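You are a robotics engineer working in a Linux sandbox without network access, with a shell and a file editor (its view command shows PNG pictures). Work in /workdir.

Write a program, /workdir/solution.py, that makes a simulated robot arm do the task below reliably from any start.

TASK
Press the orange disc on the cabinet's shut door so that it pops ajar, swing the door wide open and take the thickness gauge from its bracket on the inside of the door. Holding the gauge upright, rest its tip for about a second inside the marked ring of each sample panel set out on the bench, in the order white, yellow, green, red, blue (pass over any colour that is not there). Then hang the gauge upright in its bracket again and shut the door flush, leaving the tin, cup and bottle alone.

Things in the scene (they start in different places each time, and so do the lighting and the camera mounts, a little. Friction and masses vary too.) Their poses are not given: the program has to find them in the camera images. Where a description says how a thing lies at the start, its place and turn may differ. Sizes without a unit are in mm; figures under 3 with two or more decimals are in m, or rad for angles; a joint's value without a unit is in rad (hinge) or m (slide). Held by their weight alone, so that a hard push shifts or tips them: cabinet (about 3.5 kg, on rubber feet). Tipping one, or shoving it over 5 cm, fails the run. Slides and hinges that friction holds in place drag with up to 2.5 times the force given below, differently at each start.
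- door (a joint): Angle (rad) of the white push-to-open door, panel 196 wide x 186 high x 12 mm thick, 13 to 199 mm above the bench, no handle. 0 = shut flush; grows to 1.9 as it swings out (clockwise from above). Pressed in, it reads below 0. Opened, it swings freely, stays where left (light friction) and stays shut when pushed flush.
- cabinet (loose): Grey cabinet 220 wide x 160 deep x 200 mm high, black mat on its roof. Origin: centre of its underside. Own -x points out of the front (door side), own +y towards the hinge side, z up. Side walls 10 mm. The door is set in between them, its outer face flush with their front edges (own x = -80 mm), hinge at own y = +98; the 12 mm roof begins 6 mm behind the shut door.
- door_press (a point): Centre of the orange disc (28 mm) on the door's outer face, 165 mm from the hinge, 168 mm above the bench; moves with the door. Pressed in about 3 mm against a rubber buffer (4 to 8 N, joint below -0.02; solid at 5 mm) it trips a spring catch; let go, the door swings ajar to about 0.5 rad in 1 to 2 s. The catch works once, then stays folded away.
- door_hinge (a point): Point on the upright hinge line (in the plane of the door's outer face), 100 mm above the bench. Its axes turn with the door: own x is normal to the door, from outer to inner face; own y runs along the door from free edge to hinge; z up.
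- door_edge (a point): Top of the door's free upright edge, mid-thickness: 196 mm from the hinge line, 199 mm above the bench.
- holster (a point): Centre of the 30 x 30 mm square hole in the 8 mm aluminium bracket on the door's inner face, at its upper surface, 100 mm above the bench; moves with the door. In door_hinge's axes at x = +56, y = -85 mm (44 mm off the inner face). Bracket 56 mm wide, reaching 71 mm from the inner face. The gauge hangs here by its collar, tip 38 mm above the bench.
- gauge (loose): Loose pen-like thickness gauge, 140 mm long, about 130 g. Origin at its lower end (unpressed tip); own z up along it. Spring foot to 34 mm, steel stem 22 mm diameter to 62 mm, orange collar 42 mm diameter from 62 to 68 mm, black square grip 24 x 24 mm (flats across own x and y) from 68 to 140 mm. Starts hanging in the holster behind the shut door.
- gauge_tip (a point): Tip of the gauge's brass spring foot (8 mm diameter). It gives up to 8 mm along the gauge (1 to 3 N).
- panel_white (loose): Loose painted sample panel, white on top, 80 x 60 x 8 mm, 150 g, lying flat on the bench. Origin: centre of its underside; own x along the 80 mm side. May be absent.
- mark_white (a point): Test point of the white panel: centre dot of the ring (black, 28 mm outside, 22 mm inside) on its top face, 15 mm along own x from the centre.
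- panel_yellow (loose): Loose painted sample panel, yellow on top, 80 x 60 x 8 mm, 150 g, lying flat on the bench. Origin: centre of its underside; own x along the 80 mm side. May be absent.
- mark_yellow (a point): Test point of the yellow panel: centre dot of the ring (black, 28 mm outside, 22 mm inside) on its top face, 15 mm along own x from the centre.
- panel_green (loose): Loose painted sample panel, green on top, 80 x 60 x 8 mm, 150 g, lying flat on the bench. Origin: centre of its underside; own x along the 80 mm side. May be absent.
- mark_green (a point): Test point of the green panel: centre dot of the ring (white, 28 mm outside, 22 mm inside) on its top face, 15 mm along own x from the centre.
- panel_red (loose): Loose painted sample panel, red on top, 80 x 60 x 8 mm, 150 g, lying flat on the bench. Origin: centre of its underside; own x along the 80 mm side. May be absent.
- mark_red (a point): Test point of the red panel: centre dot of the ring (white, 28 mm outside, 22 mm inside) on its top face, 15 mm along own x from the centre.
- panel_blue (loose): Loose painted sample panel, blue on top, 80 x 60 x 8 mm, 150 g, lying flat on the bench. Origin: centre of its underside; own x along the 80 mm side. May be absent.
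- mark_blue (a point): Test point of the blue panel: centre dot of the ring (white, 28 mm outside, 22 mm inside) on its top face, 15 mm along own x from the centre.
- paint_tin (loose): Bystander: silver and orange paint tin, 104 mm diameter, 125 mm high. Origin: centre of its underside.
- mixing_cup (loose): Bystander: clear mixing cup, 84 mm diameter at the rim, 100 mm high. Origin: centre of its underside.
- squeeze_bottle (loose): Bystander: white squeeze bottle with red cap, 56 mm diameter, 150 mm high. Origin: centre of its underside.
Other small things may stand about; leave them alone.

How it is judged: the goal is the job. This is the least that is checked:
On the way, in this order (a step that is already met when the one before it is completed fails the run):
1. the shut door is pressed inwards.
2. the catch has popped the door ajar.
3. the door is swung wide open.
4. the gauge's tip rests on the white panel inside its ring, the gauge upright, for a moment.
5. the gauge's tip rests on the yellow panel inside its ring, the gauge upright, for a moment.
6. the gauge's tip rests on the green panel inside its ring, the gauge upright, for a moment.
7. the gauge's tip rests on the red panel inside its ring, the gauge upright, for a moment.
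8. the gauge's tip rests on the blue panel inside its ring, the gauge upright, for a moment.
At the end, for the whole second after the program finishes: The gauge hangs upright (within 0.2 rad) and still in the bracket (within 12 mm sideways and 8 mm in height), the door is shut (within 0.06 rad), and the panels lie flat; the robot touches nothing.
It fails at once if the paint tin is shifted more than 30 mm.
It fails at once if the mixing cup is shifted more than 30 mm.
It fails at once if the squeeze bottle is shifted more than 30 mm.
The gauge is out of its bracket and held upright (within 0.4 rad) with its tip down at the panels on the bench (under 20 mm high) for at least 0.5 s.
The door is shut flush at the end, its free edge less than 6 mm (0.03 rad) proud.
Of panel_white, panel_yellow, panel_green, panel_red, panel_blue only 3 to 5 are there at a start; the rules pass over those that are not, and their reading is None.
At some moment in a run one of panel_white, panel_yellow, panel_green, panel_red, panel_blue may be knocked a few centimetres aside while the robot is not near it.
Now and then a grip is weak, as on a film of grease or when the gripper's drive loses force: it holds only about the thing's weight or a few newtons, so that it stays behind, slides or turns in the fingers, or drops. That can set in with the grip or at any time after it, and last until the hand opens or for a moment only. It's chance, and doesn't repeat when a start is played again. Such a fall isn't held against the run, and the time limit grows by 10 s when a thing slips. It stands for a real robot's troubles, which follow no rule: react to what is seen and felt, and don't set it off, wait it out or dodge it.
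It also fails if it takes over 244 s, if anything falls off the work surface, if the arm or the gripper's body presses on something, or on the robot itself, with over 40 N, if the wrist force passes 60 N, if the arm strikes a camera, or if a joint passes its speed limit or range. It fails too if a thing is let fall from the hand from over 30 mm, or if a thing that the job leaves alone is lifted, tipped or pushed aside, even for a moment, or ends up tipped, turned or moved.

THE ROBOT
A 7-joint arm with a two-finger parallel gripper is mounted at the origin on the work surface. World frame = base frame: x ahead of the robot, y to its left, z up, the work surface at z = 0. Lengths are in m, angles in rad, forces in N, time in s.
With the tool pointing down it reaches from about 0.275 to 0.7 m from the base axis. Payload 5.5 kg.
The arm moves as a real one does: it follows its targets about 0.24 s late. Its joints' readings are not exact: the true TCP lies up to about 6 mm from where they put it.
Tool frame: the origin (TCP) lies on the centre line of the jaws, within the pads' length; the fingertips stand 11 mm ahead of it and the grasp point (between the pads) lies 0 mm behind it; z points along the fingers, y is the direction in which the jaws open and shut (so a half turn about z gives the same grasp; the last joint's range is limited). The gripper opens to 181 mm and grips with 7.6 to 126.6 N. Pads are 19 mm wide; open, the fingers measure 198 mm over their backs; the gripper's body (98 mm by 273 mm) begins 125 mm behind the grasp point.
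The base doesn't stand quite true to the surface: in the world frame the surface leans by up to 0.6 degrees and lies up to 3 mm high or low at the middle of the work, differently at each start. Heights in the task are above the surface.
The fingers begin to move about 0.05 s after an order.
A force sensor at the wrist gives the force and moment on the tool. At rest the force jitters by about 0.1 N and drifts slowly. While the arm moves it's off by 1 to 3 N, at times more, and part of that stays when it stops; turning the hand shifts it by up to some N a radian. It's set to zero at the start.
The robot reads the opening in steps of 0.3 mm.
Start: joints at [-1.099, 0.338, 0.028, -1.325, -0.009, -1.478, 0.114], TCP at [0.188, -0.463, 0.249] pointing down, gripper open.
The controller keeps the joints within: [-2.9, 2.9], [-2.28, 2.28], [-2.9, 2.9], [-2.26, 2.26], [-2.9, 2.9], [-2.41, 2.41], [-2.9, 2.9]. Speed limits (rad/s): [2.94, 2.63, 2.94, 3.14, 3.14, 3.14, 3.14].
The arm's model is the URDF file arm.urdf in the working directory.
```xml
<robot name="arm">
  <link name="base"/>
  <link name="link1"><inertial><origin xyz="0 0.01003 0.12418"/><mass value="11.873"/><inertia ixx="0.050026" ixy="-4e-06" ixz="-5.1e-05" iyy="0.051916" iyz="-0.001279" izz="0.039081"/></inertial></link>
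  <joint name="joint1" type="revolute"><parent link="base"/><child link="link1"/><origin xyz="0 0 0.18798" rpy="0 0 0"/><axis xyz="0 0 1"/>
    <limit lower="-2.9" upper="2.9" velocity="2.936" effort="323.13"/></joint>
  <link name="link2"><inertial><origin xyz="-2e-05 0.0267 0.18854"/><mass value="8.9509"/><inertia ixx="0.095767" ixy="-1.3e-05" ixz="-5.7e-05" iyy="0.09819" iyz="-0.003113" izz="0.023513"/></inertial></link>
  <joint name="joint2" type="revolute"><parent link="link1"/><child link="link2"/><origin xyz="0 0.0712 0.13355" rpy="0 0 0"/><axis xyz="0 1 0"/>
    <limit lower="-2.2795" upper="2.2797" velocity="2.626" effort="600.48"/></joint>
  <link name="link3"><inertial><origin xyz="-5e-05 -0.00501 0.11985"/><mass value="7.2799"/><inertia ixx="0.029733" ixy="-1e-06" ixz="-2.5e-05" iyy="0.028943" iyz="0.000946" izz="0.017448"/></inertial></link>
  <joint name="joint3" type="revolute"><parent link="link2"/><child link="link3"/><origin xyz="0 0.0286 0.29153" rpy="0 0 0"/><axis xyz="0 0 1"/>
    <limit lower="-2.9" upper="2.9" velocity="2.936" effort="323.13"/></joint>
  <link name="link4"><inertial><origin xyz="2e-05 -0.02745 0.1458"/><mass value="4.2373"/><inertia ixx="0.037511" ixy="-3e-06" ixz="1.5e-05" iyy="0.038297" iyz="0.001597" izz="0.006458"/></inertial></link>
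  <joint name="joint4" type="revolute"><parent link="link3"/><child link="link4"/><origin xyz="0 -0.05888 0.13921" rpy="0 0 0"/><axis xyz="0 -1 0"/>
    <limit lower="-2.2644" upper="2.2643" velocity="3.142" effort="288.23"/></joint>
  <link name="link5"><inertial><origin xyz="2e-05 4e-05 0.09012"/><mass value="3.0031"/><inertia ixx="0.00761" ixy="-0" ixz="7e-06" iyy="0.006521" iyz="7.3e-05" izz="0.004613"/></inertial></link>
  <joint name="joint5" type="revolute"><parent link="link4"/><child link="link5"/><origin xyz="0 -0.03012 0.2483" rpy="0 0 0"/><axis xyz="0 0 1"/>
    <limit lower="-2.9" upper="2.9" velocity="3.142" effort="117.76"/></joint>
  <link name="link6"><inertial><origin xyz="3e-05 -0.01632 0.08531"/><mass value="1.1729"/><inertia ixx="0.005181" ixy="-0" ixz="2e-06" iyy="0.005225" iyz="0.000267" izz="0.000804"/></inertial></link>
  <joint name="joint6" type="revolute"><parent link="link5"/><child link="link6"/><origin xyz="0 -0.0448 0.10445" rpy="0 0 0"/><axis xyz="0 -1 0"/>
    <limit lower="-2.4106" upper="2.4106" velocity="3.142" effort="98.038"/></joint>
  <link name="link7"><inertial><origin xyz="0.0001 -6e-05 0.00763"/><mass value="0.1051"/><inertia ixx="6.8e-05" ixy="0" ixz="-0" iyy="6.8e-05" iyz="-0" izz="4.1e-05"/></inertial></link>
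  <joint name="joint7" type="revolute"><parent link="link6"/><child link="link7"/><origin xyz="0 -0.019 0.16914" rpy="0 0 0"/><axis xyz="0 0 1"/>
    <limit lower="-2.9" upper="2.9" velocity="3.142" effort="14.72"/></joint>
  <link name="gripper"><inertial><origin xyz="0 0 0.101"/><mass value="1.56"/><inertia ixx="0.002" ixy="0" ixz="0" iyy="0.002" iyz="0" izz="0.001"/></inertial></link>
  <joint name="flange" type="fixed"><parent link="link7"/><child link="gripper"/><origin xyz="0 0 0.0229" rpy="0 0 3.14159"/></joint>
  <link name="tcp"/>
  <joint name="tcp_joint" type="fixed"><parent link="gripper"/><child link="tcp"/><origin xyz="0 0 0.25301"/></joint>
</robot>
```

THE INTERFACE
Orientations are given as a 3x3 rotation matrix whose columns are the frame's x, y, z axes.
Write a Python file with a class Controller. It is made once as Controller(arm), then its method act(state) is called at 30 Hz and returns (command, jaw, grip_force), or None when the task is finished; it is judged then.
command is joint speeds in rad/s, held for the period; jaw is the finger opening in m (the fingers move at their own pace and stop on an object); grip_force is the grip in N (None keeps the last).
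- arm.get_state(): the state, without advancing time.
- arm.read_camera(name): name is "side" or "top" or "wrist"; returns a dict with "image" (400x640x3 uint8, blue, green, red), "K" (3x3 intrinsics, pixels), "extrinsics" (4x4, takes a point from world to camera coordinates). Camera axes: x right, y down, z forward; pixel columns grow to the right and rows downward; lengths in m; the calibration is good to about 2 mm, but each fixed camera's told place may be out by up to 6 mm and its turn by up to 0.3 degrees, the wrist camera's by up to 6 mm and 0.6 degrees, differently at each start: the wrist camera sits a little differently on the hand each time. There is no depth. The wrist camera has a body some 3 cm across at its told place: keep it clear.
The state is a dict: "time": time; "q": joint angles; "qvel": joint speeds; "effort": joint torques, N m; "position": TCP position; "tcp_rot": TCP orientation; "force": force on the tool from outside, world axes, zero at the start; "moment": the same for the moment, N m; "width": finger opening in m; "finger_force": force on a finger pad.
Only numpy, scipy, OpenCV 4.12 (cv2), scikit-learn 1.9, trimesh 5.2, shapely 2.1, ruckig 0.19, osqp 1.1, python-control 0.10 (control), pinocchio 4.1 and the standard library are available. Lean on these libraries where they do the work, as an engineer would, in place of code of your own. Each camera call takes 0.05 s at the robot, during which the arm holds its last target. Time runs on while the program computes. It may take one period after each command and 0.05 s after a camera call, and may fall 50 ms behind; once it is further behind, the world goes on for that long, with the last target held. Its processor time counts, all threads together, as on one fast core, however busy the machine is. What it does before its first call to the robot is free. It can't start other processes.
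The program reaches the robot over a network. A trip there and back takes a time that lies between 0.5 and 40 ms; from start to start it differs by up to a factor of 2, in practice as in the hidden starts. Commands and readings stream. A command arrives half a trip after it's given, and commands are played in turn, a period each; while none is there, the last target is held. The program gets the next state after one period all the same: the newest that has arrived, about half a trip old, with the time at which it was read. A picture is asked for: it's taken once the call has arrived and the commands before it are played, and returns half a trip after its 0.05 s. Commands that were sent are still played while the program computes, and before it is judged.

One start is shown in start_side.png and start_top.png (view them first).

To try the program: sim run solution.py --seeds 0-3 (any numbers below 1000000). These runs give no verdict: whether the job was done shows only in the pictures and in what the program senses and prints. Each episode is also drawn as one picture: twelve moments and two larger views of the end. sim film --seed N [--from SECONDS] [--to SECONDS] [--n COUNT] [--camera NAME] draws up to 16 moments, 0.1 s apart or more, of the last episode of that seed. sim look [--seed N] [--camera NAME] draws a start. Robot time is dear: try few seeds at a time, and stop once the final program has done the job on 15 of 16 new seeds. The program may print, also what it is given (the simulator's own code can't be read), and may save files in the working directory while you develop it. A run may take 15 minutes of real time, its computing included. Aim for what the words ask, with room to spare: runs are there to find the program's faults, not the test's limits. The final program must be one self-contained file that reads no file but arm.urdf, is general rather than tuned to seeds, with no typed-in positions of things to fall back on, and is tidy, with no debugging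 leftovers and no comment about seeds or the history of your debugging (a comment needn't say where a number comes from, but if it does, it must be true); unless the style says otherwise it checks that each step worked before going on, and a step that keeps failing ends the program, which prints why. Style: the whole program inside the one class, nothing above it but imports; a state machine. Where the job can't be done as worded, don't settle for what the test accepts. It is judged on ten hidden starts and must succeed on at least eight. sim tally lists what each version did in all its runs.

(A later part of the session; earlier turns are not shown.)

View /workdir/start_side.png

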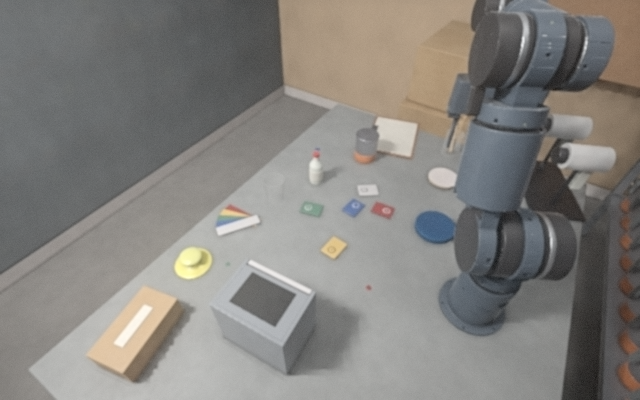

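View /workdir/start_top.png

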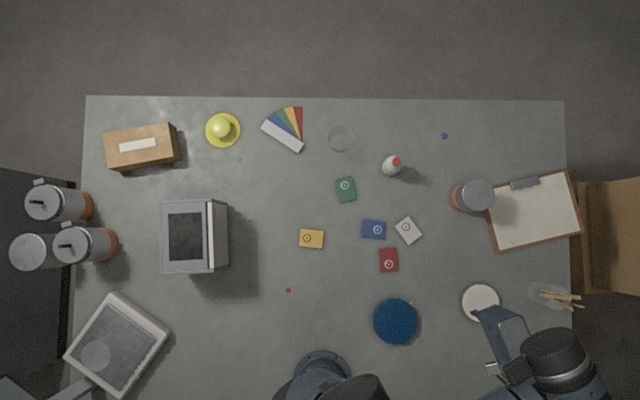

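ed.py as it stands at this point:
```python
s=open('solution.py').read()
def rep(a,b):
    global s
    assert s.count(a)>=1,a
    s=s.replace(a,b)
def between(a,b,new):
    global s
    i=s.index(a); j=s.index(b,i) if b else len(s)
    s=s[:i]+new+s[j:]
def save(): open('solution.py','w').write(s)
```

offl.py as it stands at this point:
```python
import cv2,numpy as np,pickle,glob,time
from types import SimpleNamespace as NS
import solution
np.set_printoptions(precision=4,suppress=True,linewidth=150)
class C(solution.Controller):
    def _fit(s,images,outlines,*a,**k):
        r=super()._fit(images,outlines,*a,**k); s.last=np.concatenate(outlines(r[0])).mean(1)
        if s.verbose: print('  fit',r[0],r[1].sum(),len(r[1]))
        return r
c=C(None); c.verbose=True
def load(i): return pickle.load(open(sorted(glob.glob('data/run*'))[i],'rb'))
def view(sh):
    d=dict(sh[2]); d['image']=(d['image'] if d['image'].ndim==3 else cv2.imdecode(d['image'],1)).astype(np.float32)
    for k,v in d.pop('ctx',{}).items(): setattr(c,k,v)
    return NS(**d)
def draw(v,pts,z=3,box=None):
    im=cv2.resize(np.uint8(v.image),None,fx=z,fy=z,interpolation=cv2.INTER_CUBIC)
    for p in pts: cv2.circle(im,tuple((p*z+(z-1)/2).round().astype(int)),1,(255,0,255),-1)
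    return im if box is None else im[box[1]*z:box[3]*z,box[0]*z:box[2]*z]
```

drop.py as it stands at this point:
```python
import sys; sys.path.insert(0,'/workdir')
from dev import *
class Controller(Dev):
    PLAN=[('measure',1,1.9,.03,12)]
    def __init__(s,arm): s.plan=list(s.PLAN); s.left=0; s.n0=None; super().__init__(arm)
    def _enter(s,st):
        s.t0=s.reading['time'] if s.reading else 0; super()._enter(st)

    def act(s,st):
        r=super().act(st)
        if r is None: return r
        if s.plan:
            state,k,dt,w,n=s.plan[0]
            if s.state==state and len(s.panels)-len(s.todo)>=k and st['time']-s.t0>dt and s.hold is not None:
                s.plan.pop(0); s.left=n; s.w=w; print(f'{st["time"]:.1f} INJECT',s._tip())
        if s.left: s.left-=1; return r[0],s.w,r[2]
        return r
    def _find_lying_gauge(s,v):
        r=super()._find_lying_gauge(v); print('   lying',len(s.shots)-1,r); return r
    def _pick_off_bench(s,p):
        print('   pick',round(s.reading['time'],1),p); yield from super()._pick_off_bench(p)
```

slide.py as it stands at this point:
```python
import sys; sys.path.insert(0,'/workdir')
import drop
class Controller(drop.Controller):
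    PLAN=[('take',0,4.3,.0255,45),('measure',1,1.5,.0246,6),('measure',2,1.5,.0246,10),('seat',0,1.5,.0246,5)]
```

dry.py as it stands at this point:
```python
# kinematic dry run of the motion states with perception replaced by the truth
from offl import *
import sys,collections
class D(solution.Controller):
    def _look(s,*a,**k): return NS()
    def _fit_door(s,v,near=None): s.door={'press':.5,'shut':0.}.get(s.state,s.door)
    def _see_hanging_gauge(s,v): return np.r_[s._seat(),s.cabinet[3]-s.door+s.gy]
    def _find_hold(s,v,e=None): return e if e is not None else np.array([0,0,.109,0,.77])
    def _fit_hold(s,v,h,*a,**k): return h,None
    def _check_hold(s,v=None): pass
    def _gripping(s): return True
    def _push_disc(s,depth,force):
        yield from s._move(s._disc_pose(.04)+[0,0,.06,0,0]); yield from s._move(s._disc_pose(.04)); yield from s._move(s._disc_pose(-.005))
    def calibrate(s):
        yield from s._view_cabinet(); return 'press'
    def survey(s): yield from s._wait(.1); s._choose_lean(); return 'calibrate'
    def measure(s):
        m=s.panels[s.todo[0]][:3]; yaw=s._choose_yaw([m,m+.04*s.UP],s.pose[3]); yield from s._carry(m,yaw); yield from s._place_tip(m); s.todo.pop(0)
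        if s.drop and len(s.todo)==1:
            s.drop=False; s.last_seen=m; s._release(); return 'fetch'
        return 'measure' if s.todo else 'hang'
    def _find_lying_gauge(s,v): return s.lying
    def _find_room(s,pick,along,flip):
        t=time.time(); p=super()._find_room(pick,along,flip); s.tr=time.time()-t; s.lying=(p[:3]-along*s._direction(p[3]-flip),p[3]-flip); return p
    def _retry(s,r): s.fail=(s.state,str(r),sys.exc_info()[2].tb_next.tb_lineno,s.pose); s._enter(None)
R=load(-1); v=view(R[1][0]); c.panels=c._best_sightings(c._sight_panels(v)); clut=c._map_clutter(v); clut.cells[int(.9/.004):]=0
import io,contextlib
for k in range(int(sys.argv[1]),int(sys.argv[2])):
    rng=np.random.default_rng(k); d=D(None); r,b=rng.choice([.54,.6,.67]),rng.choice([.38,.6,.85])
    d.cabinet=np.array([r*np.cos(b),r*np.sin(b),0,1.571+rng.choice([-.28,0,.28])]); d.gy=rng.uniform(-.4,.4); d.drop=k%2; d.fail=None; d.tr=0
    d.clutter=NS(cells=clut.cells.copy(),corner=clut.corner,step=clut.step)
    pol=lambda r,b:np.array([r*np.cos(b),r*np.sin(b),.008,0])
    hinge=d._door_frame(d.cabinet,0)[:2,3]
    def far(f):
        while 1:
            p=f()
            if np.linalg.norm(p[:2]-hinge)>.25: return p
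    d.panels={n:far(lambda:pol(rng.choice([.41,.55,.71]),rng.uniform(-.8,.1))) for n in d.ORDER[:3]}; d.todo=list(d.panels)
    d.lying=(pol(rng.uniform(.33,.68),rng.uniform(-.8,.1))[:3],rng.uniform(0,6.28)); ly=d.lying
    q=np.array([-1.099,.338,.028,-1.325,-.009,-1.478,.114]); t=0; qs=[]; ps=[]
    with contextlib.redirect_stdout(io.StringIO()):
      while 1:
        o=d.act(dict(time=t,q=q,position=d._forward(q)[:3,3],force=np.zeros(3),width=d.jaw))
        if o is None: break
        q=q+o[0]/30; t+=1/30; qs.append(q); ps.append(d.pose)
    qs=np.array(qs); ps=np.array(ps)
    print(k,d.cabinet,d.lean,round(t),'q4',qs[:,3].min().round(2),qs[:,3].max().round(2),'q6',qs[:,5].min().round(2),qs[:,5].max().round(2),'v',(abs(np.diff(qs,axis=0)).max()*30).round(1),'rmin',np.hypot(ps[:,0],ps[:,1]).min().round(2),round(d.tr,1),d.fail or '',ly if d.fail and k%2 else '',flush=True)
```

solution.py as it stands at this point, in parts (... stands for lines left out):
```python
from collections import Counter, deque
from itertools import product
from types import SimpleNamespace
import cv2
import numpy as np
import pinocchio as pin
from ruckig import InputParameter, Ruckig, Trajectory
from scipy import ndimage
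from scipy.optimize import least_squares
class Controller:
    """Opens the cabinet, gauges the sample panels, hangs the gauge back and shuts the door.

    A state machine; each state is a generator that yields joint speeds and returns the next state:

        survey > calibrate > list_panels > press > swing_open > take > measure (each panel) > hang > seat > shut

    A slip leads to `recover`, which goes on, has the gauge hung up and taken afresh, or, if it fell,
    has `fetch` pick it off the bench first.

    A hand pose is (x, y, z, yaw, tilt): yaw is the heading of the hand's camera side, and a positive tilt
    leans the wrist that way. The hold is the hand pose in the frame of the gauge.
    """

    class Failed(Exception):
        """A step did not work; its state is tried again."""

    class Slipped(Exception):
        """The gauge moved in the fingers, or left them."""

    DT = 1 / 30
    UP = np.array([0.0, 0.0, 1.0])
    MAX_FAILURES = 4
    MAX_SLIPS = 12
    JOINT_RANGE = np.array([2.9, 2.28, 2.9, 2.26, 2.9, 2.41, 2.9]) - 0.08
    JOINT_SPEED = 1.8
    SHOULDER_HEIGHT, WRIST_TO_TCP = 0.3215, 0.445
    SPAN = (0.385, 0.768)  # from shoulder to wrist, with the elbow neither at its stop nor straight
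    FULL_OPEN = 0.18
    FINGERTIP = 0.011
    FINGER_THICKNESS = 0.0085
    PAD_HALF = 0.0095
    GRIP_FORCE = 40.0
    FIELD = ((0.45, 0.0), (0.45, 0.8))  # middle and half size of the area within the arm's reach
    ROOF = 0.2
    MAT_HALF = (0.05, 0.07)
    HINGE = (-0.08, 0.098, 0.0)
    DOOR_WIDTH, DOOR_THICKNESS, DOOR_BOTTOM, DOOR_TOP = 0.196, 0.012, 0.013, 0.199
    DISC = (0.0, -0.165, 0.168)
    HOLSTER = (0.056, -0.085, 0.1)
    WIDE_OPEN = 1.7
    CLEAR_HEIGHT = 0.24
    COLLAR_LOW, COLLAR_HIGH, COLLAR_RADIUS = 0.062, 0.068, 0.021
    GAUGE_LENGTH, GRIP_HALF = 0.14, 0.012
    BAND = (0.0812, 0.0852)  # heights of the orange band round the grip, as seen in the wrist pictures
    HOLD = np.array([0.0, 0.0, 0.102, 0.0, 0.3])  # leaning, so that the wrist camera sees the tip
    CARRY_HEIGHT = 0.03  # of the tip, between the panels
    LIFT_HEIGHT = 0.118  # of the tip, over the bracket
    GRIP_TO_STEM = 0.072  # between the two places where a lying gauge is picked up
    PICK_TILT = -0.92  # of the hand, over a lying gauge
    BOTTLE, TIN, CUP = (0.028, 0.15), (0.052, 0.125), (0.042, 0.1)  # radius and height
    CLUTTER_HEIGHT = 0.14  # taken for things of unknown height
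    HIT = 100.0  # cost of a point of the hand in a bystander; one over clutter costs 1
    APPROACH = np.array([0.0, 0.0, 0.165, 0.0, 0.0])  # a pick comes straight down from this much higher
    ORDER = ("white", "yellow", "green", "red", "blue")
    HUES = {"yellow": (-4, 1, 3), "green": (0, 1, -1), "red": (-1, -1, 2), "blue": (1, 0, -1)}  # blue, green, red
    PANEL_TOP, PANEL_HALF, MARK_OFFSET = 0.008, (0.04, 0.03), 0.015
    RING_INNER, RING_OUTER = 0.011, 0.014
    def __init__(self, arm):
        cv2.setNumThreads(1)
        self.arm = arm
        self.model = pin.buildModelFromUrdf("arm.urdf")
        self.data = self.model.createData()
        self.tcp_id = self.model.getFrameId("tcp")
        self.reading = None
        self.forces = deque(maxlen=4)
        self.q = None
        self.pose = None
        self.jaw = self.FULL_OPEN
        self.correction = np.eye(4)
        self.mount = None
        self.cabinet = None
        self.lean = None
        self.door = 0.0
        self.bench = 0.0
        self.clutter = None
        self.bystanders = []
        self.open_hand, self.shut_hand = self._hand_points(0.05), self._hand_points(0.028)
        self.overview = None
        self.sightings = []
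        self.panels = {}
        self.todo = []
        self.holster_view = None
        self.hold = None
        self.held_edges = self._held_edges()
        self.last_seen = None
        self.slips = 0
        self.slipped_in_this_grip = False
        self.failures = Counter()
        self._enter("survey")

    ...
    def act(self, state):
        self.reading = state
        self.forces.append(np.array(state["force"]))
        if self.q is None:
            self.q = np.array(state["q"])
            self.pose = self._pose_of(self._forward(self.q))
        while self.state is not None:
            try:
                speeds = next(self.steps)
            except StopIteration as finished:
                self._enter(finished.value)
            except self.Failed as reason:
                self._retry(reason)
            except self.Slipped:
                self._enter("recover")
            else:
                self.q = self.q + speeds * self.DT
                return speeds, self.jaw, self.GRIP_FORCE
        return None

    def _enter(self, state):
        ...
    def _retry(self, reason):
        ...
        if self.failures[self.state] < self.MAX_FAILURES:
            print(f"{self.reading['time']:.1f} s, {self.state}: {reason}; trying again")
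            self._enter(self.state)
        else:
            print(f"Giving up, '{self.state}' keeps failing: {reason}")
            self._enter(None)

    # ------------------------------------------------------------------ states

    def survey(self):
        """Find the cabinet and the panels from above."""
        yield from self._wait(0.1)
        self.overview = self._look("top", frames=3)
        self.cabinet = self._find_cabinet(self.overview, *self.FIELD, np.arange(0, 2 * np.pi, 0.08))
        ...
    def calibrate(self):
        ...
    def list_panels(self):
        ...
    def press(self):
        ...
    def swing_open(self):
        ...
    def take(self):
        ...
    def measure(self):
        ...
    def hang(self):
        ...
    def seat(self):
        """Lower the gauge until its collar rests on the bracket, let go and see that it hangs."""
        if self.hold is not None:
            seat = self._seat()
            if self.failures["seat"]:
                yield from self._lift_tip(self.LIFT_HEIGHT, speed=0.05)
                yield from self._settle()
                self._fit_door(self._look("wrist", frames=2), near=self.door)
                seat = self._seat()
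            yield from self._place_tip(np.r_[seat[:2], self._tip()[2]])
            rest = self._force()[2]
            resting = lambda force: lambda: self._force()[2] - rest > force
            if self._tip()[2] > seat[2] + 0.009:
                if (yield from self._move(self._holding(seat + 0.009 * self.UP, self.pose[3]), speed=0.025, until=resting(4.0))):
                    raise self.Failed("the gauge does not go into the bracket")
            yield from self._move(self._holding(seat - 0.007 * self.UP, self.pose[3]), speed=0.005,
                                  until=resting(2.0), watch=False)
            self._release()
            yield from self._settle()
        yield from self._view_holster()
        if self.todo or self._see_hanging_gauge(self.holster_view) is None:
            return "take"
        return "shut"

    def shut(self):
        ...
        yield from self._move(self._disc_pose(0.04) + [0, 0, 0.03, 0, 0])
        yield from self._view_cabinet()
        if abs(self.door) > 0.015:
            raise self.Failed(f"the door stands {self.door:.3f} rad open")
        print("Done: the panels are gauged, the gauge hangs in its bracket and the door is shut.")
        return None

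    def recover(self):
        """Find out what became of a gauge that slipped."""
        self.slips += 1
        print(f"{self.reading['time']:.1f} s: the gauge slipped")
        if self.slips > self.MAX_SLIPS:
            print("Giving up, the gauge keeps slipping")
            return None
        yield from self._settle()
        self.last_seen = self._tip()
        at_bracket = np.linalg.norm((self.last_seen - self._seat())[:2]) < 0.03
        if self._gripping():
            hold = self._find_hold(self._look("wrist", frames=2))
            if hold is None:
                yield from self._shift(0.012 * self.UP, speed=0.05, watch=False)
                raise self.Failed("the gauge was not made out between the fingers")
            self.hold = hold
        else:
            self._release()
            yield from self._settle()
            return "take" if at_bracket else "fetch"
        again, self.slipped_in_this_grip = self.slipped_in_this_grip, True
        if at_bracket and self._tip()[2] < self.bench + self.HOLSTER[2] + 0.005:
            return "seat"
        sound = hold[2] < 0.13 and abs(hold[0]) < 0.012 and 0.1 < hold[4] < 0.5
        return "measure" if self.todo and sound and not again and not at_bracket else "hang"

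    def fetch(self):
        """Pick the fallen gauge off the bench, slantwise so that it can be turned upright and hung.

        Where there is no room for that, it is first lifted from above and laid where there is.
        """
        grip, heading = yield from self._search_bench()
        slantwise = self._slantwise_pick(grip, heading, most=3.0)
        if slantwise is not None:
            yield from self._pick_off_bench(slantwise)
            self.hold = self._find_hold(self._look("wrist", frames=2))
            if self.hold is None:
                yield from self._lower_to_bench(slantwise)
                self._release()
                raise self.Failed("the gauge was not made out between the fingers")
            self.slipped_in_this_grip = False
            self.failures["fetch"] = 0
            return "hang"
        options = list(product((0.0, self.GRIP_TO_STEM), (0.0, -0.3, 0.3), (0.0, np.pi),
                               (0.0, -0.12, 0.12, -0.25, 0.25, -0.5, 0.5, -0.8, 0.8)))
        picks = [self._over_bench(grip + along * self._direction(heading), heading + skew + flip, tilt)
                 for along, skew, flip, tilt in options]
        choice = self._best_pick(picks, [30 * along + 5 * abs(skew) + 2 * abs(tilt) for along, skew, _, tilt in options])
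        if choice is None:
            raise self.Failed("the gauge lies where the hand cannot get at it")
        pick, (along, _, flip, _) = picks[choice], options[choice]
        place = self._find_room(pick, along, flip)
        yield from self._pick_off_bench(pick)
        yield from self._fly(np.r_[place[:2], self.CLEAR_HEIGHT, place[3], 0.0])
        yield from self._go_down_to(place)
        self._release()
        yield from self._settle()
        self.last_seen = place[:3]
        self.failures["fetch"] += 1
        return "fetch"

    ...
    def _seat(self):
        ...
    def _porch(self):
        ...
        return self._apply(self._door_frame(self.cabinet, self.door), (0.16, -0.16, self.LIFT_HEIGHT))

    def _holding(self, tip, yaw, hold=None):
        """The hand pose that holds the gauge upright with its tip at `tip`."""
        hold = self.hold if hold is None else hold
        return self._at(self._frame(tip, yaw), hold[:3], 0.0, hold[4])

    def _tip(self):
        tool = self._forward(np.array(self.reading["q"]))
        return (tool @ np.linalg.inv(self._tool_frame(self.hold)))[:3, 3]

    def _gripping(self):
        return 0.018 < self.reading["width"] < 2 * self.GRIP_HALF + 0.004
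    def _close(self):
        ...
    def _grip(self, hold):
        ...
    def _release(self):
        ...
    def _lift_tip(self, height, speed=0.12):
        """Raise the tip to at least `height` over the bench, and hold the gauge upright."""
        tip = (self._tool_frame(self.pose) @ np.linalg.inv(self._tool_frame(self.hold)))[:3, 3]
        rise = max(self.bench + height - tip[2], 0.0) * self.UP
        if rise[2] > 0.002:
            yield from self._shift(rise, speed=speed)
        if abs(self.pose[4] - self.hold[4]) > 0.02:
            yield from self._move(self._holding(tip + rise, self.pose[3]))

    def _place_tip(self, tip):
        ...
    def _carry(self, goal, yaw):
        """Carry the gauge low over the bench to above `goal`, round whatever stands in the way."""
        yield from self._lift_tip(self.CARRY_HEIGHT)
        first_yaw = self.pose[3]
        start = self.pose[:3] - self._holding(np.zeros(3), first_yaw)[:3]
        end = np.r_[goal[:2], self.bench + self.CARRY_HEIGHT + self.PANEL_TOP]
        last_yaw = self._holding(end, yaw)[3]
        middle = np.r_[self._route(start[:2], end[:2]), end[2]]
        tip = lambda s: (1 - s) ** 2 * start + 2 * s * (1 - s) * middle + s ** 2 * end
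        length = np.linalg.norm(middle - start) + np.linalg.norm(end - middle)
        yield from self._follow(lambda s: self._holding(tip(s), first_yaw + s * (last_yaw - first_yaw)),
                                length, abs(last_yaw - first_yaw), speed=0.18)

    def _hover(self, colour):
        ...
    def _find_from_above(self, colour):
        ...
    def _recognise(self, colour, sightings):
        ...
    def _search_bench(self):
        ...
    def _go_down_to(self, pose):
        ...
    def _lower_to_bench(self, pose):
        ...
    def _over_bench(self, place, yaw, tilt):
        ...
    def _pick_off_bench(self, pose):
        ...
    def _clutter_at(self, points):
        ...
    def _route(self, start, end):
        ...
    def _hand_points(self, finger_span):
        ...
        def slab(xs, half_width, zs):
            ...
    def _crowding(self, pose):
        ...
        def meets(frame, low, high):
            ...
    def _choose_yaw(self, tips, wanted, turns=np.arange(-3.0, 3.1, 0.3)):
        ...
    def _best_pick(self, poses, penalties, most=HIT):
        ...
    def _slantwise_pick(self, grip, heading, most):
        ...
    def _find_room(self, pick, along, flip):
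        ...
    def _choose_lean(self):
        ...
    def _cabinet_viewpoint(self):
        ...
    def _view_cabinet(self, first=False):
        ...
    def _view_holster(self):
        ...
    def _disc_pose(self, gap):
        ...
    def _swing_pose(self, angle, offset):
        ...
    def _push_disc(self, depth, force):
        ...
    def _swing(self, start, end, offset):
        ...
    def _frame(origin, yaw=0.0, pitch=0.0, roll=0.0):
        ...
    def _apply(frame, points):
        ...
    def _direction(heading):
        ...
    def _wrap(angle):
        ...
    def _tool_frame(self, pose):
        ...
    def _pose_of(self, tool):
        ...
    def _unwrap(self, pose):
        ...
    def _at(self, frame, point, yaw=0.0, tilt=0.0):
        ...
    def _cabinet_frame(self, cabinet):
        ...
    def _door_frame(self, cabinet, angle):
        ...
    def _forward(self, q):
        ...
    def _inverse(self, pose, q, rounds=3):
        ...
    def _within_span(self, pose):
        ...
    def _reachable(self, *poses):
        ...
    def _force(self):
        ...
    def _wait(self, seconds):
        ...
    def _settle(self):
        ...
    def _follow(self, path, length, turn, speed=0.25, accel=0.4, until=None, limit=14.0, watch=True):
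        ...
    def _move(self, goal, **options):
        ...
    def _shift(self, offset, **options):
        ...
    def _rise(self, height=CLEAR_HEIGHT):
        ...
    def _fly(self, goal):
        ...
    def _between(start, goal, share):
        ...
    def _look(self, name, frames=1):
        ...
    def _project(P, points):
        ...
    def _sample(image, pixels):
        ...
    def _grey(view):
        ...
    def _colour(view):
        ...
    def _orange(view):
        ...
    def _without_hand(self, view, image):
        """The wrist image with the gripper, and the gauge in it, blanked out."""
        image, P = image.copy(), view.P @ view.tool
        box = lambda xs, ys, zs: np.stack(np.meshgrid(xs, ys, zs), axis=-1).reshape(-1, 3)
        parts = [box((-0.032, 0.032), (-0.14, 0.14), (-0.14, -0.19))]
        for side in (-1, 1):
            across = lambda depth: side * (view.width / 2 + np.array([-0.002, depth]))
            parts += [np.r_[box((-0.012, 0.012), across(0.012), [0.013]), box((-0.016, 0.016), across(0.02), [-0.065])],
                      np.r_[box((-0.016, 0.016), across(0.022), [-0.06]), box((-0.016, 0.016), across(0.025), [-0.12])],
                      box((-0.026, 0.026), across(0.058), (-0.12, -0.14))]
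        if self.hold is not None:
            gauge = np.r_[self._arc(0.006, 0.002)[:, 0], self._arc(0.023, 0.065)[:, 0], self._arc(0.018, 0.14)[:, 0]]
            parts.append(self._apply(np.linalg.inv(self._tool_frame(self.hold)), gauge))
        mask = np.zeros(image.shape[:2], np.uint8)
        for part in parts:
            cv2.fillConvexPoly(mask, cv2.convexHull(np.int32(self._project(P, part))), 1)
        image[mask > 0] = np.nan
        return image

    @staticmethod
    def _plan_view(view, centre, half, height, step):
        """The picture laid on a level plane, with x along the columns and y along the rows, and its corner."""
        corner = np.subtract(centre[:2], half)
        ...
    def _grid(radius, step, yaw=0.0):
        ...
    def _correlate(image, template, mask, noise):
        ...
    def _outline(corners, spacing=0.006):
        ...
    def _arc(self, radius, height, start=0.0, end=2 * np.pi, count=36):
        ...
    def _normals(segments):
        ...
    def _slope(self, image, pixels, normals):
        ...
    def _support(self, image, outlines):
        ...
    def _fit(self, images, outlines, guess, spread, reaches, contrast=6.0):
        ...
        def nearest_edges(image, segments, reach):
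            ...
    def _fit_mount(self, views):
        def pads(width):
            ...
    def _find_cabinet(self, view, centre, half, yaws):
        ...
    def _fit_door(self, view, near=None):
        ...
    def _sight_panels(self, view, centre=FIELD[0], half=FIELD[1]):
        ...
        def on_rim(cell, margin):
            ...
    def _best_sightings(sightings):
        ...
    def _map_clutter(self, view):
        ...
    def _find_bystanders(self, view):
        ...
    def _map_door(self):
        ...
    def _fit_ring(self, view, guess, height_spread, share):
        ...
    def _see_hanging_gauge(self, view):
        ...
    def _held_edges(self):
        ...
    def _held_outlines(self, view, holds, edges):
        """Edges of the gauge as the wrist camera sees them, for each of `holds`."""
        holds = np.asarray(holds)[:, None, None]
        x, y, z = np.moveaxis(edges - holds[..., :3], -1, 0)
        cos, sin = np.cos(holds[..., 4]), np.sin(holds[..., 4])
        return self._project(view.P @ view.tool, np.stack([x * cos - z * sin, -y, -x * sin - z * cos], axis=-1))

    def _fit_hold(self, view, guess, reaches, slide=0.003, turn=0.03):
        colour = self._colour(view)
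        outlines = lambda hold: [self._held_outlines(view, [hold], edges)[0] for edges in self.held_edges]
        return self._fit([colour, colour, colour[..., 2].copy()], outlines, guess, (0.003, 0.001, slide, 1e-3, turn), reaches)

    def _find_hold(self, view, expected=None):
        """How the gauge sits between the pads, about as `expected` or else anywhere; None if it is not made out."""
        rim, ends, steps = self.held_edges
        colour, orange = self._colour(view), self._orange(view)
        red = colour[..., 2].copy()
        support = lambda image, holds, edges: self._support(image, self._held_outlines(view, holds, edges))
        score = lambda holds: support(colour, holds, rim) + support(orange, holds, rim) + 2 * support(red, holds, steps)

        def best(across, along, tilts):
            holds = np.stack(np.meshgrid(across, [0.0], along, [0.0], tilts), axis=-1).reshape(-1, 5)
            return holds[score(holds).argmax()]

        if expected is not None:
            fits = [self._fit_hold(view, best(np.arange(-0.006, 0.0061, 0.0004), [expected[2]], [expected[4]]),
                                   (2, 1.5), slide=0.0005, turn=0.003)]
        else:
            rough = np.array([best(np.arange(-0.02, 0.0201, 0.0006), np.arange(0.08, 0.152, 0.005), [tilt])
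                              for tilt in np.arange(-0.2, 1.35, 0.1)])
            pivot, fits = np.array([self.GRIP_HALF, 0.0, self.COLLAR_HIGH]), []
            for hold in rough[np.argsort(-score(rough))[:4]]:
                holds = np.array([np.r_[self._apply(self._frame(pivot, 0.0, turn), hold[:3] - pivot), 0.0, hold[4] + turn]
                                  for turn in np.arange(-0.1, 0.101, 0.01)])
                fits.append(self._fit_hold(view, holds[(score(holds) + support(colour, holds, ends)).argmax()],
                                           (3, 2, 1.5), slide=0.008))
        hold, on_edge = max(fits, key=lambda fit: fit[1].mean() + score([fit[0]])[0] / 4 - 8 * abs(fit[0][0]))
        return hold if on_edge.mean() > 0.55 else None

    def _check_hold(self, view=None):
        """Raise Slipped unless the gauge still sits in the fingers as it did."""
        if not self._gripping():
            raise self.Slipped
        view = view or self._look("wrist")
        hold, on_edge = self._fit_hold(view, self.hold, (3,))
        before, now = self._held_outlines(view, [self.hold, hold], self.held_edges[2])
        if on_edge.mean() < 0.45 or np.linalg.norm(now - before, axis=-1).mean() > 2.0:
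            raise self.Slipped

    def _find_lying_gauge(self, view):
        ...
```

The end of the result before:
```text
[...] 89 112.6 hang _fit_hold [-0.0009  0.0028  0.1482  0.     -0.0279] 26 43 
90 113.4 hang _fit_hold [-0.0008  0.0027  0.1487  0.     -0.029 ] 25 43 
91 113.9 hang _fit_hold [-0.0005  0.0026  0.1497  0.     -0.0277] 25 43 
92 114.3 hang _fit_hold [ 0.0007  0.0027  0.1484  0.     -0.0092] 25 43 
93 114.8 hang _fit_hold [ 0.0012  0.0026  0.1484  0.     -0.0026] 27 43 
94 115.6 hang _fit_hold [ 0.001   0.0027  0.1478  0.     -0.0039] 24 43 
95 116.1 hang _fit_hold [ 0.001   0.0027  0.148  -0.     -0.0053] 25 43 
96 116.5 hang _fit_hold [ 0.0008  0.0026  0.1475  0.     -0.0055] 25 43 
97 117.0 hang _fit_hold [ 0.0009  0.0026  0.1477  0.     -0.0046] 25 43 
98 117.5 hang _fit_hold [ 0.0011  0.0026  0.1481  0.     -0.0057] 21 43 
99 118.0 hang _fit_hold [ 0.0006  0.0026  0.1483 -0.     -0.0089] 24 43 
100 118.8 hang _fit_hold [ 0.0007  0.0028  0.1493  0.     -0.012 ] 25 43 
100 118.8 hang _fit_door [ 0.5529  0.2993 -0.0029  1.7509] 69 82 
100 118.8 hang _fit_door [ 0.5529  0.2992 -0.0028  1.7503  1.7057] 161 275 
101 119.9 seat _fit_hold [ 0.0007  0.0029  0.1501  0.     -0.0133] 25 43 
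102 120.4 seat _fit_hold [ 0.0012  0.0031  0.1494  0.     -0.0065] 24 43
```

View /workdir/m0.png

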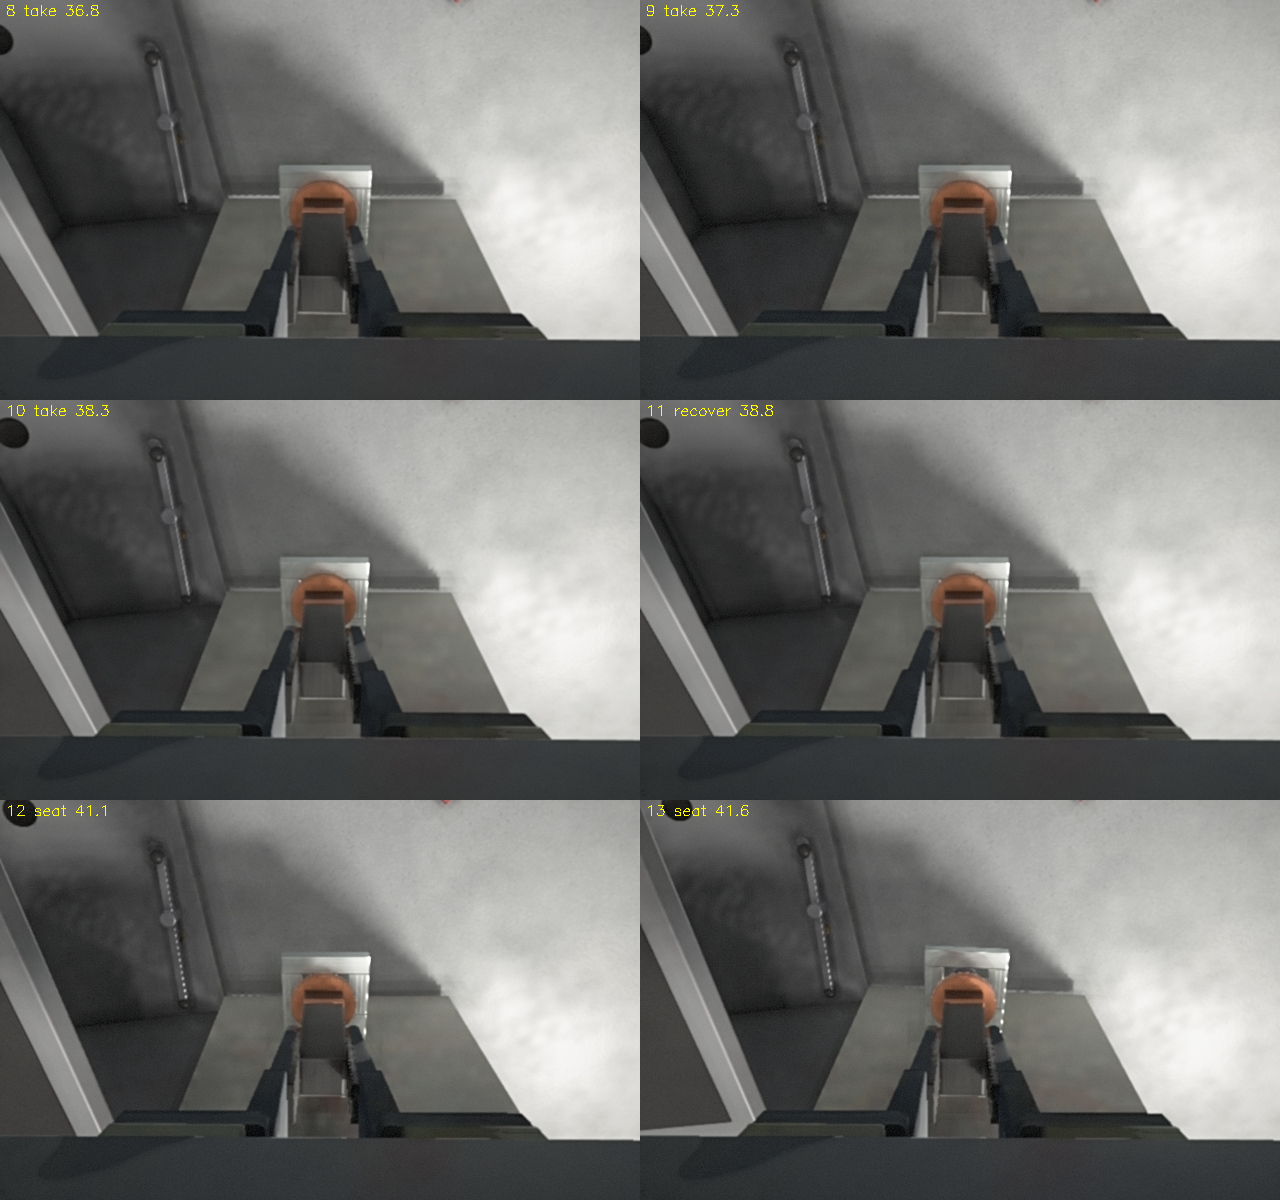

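```bash
cd /workdir; python - <<'E'
from ed import *
between("    def _retry","    # ------------------------------------------------------------------ states",'''    def _retry(self, reason, resume=None):
        self.failures[self.state] += 1
        if self.failures[self.state] < self.MAX_FAILURES:
            print(f"{self.reading['time']:.1f} s, {self.state}: {reason}; trying again")
            self._enter(resume or self.state)
        else:
            print(f"Giving up, '{self.state}' keeps failing: {reason}")
            self._enter(None)

''')
rep('''            except self.Failed as reason:
                self._retry(reason)
            except self.Slipped:
''','''            except self.Failed as failure:
                self._retry(*failure.args)
            except self.Slipped:
                self.interrupted = self.state
''')
rep('"""A step did not work; its state is tried again."""','"""A step did not work. Arguments: why, and the state to try again from if not the same one."""')
rep("        self.slipped_in_this_grip = False\n        self.failures =","        self.hold_is_rough = False\n        self.interrupted = None\n        self.failures =")
rep("            self.slipped_in_this_grip = False\n            self.failures[\"fetch\"]","            self.hold_is_rough = True\n            self.failures[\"fetch\"]")
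rep("        self.slipped_in_this_grip = False\n        self.hold = self._find_hold","        self.hold_is_rough = False\n        self.hold = self._find_hold")
between('''        if self.hold is not None:
            seat = self._seat()''',"            self._release()\n            yield from self._settle()\n        yield from self._view_holster()",'''        if self.hold is not None:
            seat, doubt = self._seat(), 0.016 if self.hold_is_rough else 0.003
            if self._tip()[2] - seat[2] > self.COLLAR_LOW:
                yield from self._place_tip(np.r_[seat[:2], self._tip()[2]])
            rest = self._force()[2]
            for gap, speed, force in ((doubt + 0.006, 0.025, 3.0), (-doubt - 0.004, 0.005, 2.0)):
                drop = self._tip(self.pose)[2] - seat[2] - gap
                if drop > 0 and (yield from self._shift(-drop * self.UP, speed=speed, watch=gap > 0,
                                                        until=lambda: self._force()[2] - rest > force)):
                    break
            if self._tip()[2] - seat[2] > doubt + 0.006:
                yield from self._shift(0.012 * self.UP, limit=np.inf, watch=False)
                raise self.Failed("the gauge does not go into the bracket", "hang")
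''')
between("    def recover(self):","    def fetch(self):",'''    def recover(self):
        """Find out what became of a gauge that slipped. If it is still held, it is hung up and gripped afresh."""
        self.slips += 1
        if self.slips > self.MAX_SLIPS:
            print("Giving up, the gauge keeps slipping")
            return None
        yield from self._settle()
        self.last_seen = self._tip()
        at_bracket = np.linalg.norm((self.last_seen - self._seat())[:2]) < 0.03
        if not self._gripping():
            print(f"{self.reading['time']:.1f} s: the gauge has left the fingers")
            self._release()
            yield from self._settle()
            return "take" if at_bracket else "fetch"
        view = self._look("wrist", frames=2)
        hold = self._find_hold(view)
        if hold is None:
            yield from self._shift(0.012 * self.UP, speed=0.05, watch=False)
            raise self.Failed("the gauge was not made out between the fingers")
        if self._has_moved(view, hold):
            print(f"{self.reading['time']:.1f} s: the gauge has slipped in the fingers")
            self.hold, self.hold_is_rough = hold, True
        elif self.interrupted == "measure":
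            return "measure"
        return "seat" if at_bracket and self._tip()[2] - self._seat()[2] < self.COLLAR_LOW else "hang"

''')
between("    def _tip(self):","    def _gripping",'''    def _tip(self, pose=None):
        """Where the held gauge's tip is, or would be with the hand at `pose`."""
        tool = self._forward(np.array(self.reading["q"])) if pose is None else self._tool_frame(pose)
        return (tool @ np.linalg.inv(self._tool_frame(self.hold)))[:3, 3]

''')
rep("tip = (self._tool_frame(self.pose) @ np.linalg.inv(self._tool_frame(self.hold)))[:3, 3]","tip = self._tip(self.pose)")
rep("start = self.pose[:3] - self._holding(np.zeros(3), first_yaw)[:3]","start = self.pose[:3] - self._holding(np.zeros(3), first_yaw)[:3]")
between("        before, now = self._held_outlines","    def _find_lying_gauge",'''        if on_edge.mean() < 0.4 or self._has_moved(view, hold):
            raise self.Slipped

    def _has_moved(self, view, hold):
        before, now = self._held_outlines(view, [self.hold, hold], self.held_edges[2])
        return np.linalg.norm(now - before, axis=-1).mean() > 2.0 or abs(hold[4] - self.hold[4]) > 0.12

''')
rep("def _fit_hold(self, view, guess, reaches, slide=0.003, turn=0.03):","def _fit_hold(self, view, guess, reaches, shift=0.003, slide=0.003, turn=0.03):")
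rep("(0.003, 0.001, slide, 1e-3, turn)","(shift, 0.001, slide, 1e-3, turn)")
between("        if expected is not None:\n","    def _check_hold",'''        def refined(hold):
            pivot = np.array([self.GRIP_HALF, 0.0, self.COLLAR_HIGH])
            holds = np.array([np.r_[self._apply(self._frame(pivot, 0.0, turn), hold[:3] - pivot), 0.0, hold[4] + turn]
                              for turn in np.arange(-0.1, 0.101, 0.01)])
            hold = holds[(score(holds) + support(colour, holds, ends)).argmax()]
            return self._fit_hold(view, hold, (3, 2, 1.5), shift=0.001, slide=0.005)

        if expected is not None:
            hold = best(np.arange(-0.006, 0.0061, 0.0004), [expected[2]], [expected[4]])
            hold, on_edge = self._fit_hold(view, hold, (2, 1.5), slide=0.0005, turn=0.003)
            return hold if on_edge.mean() > 0.5 else None
        # The picture tells little about depth, so holds with the gauge's axis near the pads' middle go first.
        for across in (np.arange(-0.002, 0.0031, 0.001), np.arange(-0.018, 0.0181, 0.002)):
            rough = np.array([best(across, np.arange(0.08, 0.152, 0.0007), [tilt]) for tilt in np.arange(-0.4, 1.35, 0.06)])
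            fits = [refined(hold) for hold in rough[np.argsort(-score(rough))[:4]]]
            hold, on_edge = max(fits, key=lambda fit: fit[1].mean() + score([fit[0]])[0] / 4 - 12 * abs(fit[0][0]))
            if on_edge.mean() > 0.55:
                return hold
        return None

''')
rep("A slip leads to `recover`, which goes on, has the gauge hung up and taken afresh, or, if it fell,\n    has `fetch` pick it off the bench first.","A slip leads to `recover`: the gauge is hung up and taken afresh, after `fetch` has picked it off the bench\n    if it fell.")
save()
E
sed -i 's/def _retry(s,r):/def _retry(s,r,*a):/' dry.py
cat > off16.py <<'E'
from offl import *
import sys
c.verbose=False
F=sorted(glob.glob('data/run*'))
for f in F[-6:][int(sys.argv[1])::4]:
    log,shots,fits=pickle.load(open(f,'rb'))
    on=[(x[3].mean(),x[0]) for x in fits if x[1]=='_fit_hold' and shots[x[0]][0]!='recover']; print(f,'min on_edge',[(round(float(a),2),b) for a,b in sorted(on)[:4]])
    E=[]
    for i,s in enumerate(shots):
        if 'hold' in s[2]['ctx'] and s[1]=='wrist' and (i%6==0 or s[0]=='recover'):
            v=view(s); h=c._find_hold(v)
            if s[0]=='recover' or h is None: print('  ',i,s[0],h)
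            elif c.hold[2]<.104 and abs(c.hold[0])<.004: E.append(h-c.hold)
    if E: print('  dc',(np.array(E)[:,2]*1e3).round(),'\n  dtilt',np.array(E)[:,4].round(2))
if sys.argv[1]=='3':
    A=load(5)[1]
    for i in (33,35,38,41): t=time.time(); print(c._find_hold(view(A[i])),time.time()-t)
E
for i in 0 1 2 3; do OMP_NUM_THREADS=1 python off16.py $i > dry$i.txt 2>&1 & done; wait; cat dry?.txt
```

```text
data/run_1799221864566383088.pk min on_edge [(0.51, 10), (0.56, 11), (0.58, 9), (0.58, 16)]
  dc [-4. -2. -3. -1. -1. -5. -5. -4. -1. -2.] 
  dtilt [ 0.01  0.01  0.01  0.02  0.01 -0.01 -0.01  0.02  0.01 -0.01]
data/run_1799222089280221209.pk min on_edge [(0.26, 10), (0.47, 20), (0.49, 12), (0.51, 19)]
   11 recover [ 0.0006 -0.0001  0.1125  0.      0.2798]
data/run_1799221875195611332.pk min on_edge [(0.63, 57), (0.65, 34), (0.65, 40), (0.65, 46)]
  dc [-1. -0.  2.  2.  1. -0. -1. -2. -0. -0.  2.  2.] 
  dtilt [-0.    0.   -0.01 -0.01 -0.02 -0.   -0.01 -0.   -0.01  0.    0.01  0.01]
data/run_1799222551970758991.pk min on_edge [(0.16, 36), (0.19, 10), (0.3, 84), (0.49, 98)]
   11 recover [-0.0012 -0.0001  0.1081  0.      0.2892]
   37 recover [-0.0009 -0.0014  0.1272  0.      0.286 ]
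   85 recover [-0.0026  0.0016  0.1494  0.     -0.0662]
   90 hang None
   96 hang None
   102 seat None
  dc [-0. -3. -2. 24.  3.  1. -0. 26. -3. -3. -1. -1. -4. -1. -1. -1.] 
  dtilt [-0.   -0.01 -0.01  0.03  0.02 -0.   -0.   -0.17 -0.01 -0.    0.01 -0.   -0.01 -0.   -0.01 -0.01]
data/run_1799221900234105066.pk min on_edge [(0.53, 11), (0.6, 53), (0.6, 71), (0.6, 82)]
  dc [ 5. -1. -2. -2. -2. -1.  0.  0. -1. -2. -1.  2.] 
  dtilt [-0.    0.03 -0.02 -0.01 -0.01 -0.01 -0.   -0.01 -0.02 -0.   -0.01 -0.01]
data/run_1799221940992563549.pk min on_edge [(0.56, 10), (0.56, 11), (0.58, 10), (0.63, 16)]
  dc [ 0.  4.  2. -3.  0. -5.  1. -4. -2.  3. -2. -2.] 
  dtilt [-0.01  0.   -0.01 -0.02 -0.01 -0.02 -0.01 -0.   -0.03 -0.    0.   -0.  ]
[ 0.0037 -0.0004  0.1066  0.      0.8727] 1.4627020359039307
[0.0027 0.0005 0.106  0.     0.8587] 1.0076534748077393
[0.0007 0.0002 0.105  0.     0.8272] 0.8414204120635986
[0.004  0.0003 0.1065 0.     0.866 ] 0.8703505992889404
```

```bash
cd /workdir; sed -i 's/return hold if on_edge.mean() > 0.5 else None/return hold if on_edge.mean() > 0.42 else None/' solution.py; cat > drop2.py <<'E'
import sys; sys.path.insert(0,'/workdir')
import drop
class Controller(drop.Controller):
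    PLAN=[('take',0,8.0,.03,12)]
E
sim run slide.py --seeds 8; sim run drop2.py --seeds 10
```

```text
seed 8: ran (221.67 s, 2.8 s of it while the program computed)
  peaks (forces smoothed over 0.04 s; joint_speed as a share of its limit): {'wrist_N': 8.72, 'joint_speed': 0.37}
  printed:
    0.1>calibrate   5.4>list_panels   Panels: white, green, red, blue
    9.1>press   20.8>swing_open door 0.507  33.5>take door 1.695  37.8 INJECT [0.5096 0.1139 0.0389]
    38.6>recover  
    39.1 s: the gauge has slipped in the fingers
    39.1>seat door 1.695 [ 0.0014 -0.0003  0.1115 -0.      0.3122]
    43.7>take door 1.692 
    53.1>measure   62.7>measure   64.2 INJECT [ 0.4396 -0.4361  0.0324]
    64.5>recover  
    65.3 s: the gauge has slipped in the fingers
    65.3>hang  [-0.0002  0.001   0.1258  0.      0.1727]
    75.3>seat door 1.691 
    85.4>take door 1.694 
    94.8>measure   95.2>recover  
    96.0 s: the gauge has slipped in the fingers
    96.0>hang  [ 0.0001 -0.0004  0.1041  0.      0.2967]
    99.9>seat door 1.697 
    111.8>take door 1.698 
    121.1>measure   130.0>measure   131.6 INJECT [ 0.4488 -0.3063  0.0319]
    131.8>recover  
    133.9 s, recover: the gauge was not made out between the fingers; trying again
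    133.9>recover  [ 0.0005 -0.0002  0.1016  0.      0.301 ]
    134.3 s: the gauge has slipped in the fingers
    134.3>hang  [ 0.001  -0.0006  0.1456  0.      0.1071]
    143.5>seat door 1.701 
    145.0 INJECT [0.5131 0.1136 0.1073]
    145.4>recover  
    146.1 s: the gauge has left the fingers
    146.7>take door 1.701 
    157.5>measure   164.7>measure   177.0>hang  
    184.5>seat door 1.703 
    194.5>shut door 1.706 
    Done: the panels are gauged, the gauge hangs in its bracket and the door is shut.
    220.0>None door -0.001 
    data/run_1799223294986675997.pk
seed 8 drawn, picture: /workdir/pics/film_18_8.png
1 run
seed 10: ran (194.63 s, 3.94 s of it while the program computed)
  peaks (forces smoothed over 0.04 s; joint_speed as a share of its limit): {'wrist_N': 9.45, 'joint_speed': 0.45}
  printed:
    0.1>calibrate   5.9>list_panels   Panels: yellow, green, red, blue
    9.9>press   21.2>swing_open door 0.504  33.8>take door 1.690  41.8 INJECT [0.4276 0.2249 0.1213]
    42.0>recover  
    43.0 s: the gauge has left the fingers
    43.6>fetch  
       lying 16 (array([0.5738, 0.1052, 0.0179]), np.float64(2.7))
       pick 46.1 [0.5738 0.1052 0.0179 2.7    0.    ]
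    68.9>fetch  
       lying 17 (array([0.5419, 0.0974, 0.0179]), np.float64(1.3))
       pick 72.0 [ 0.5419  0.0974  0.0211  1.3    -0.92  ]
    82.9>hang  [ 0.0033 -0.002   0.113   0.      0.7456]
    93.6>seat door 1.688 
    105.6>take door 1.702 
    114.1>measure   122.0>measure   133.6>measure   141.6>measure   150.1>hang  
    157.9>seat door 1.718 
    167.9>shut door 1.722 
    Done: the panels are gauged, the gauge hangs in its bracket and the door is shut.
    192.9>None door -0.002 
    data/run_1799223809324361486.pk
seed 10 drawn, picture: /workdir/pics/film_19_10.png
1 run
```

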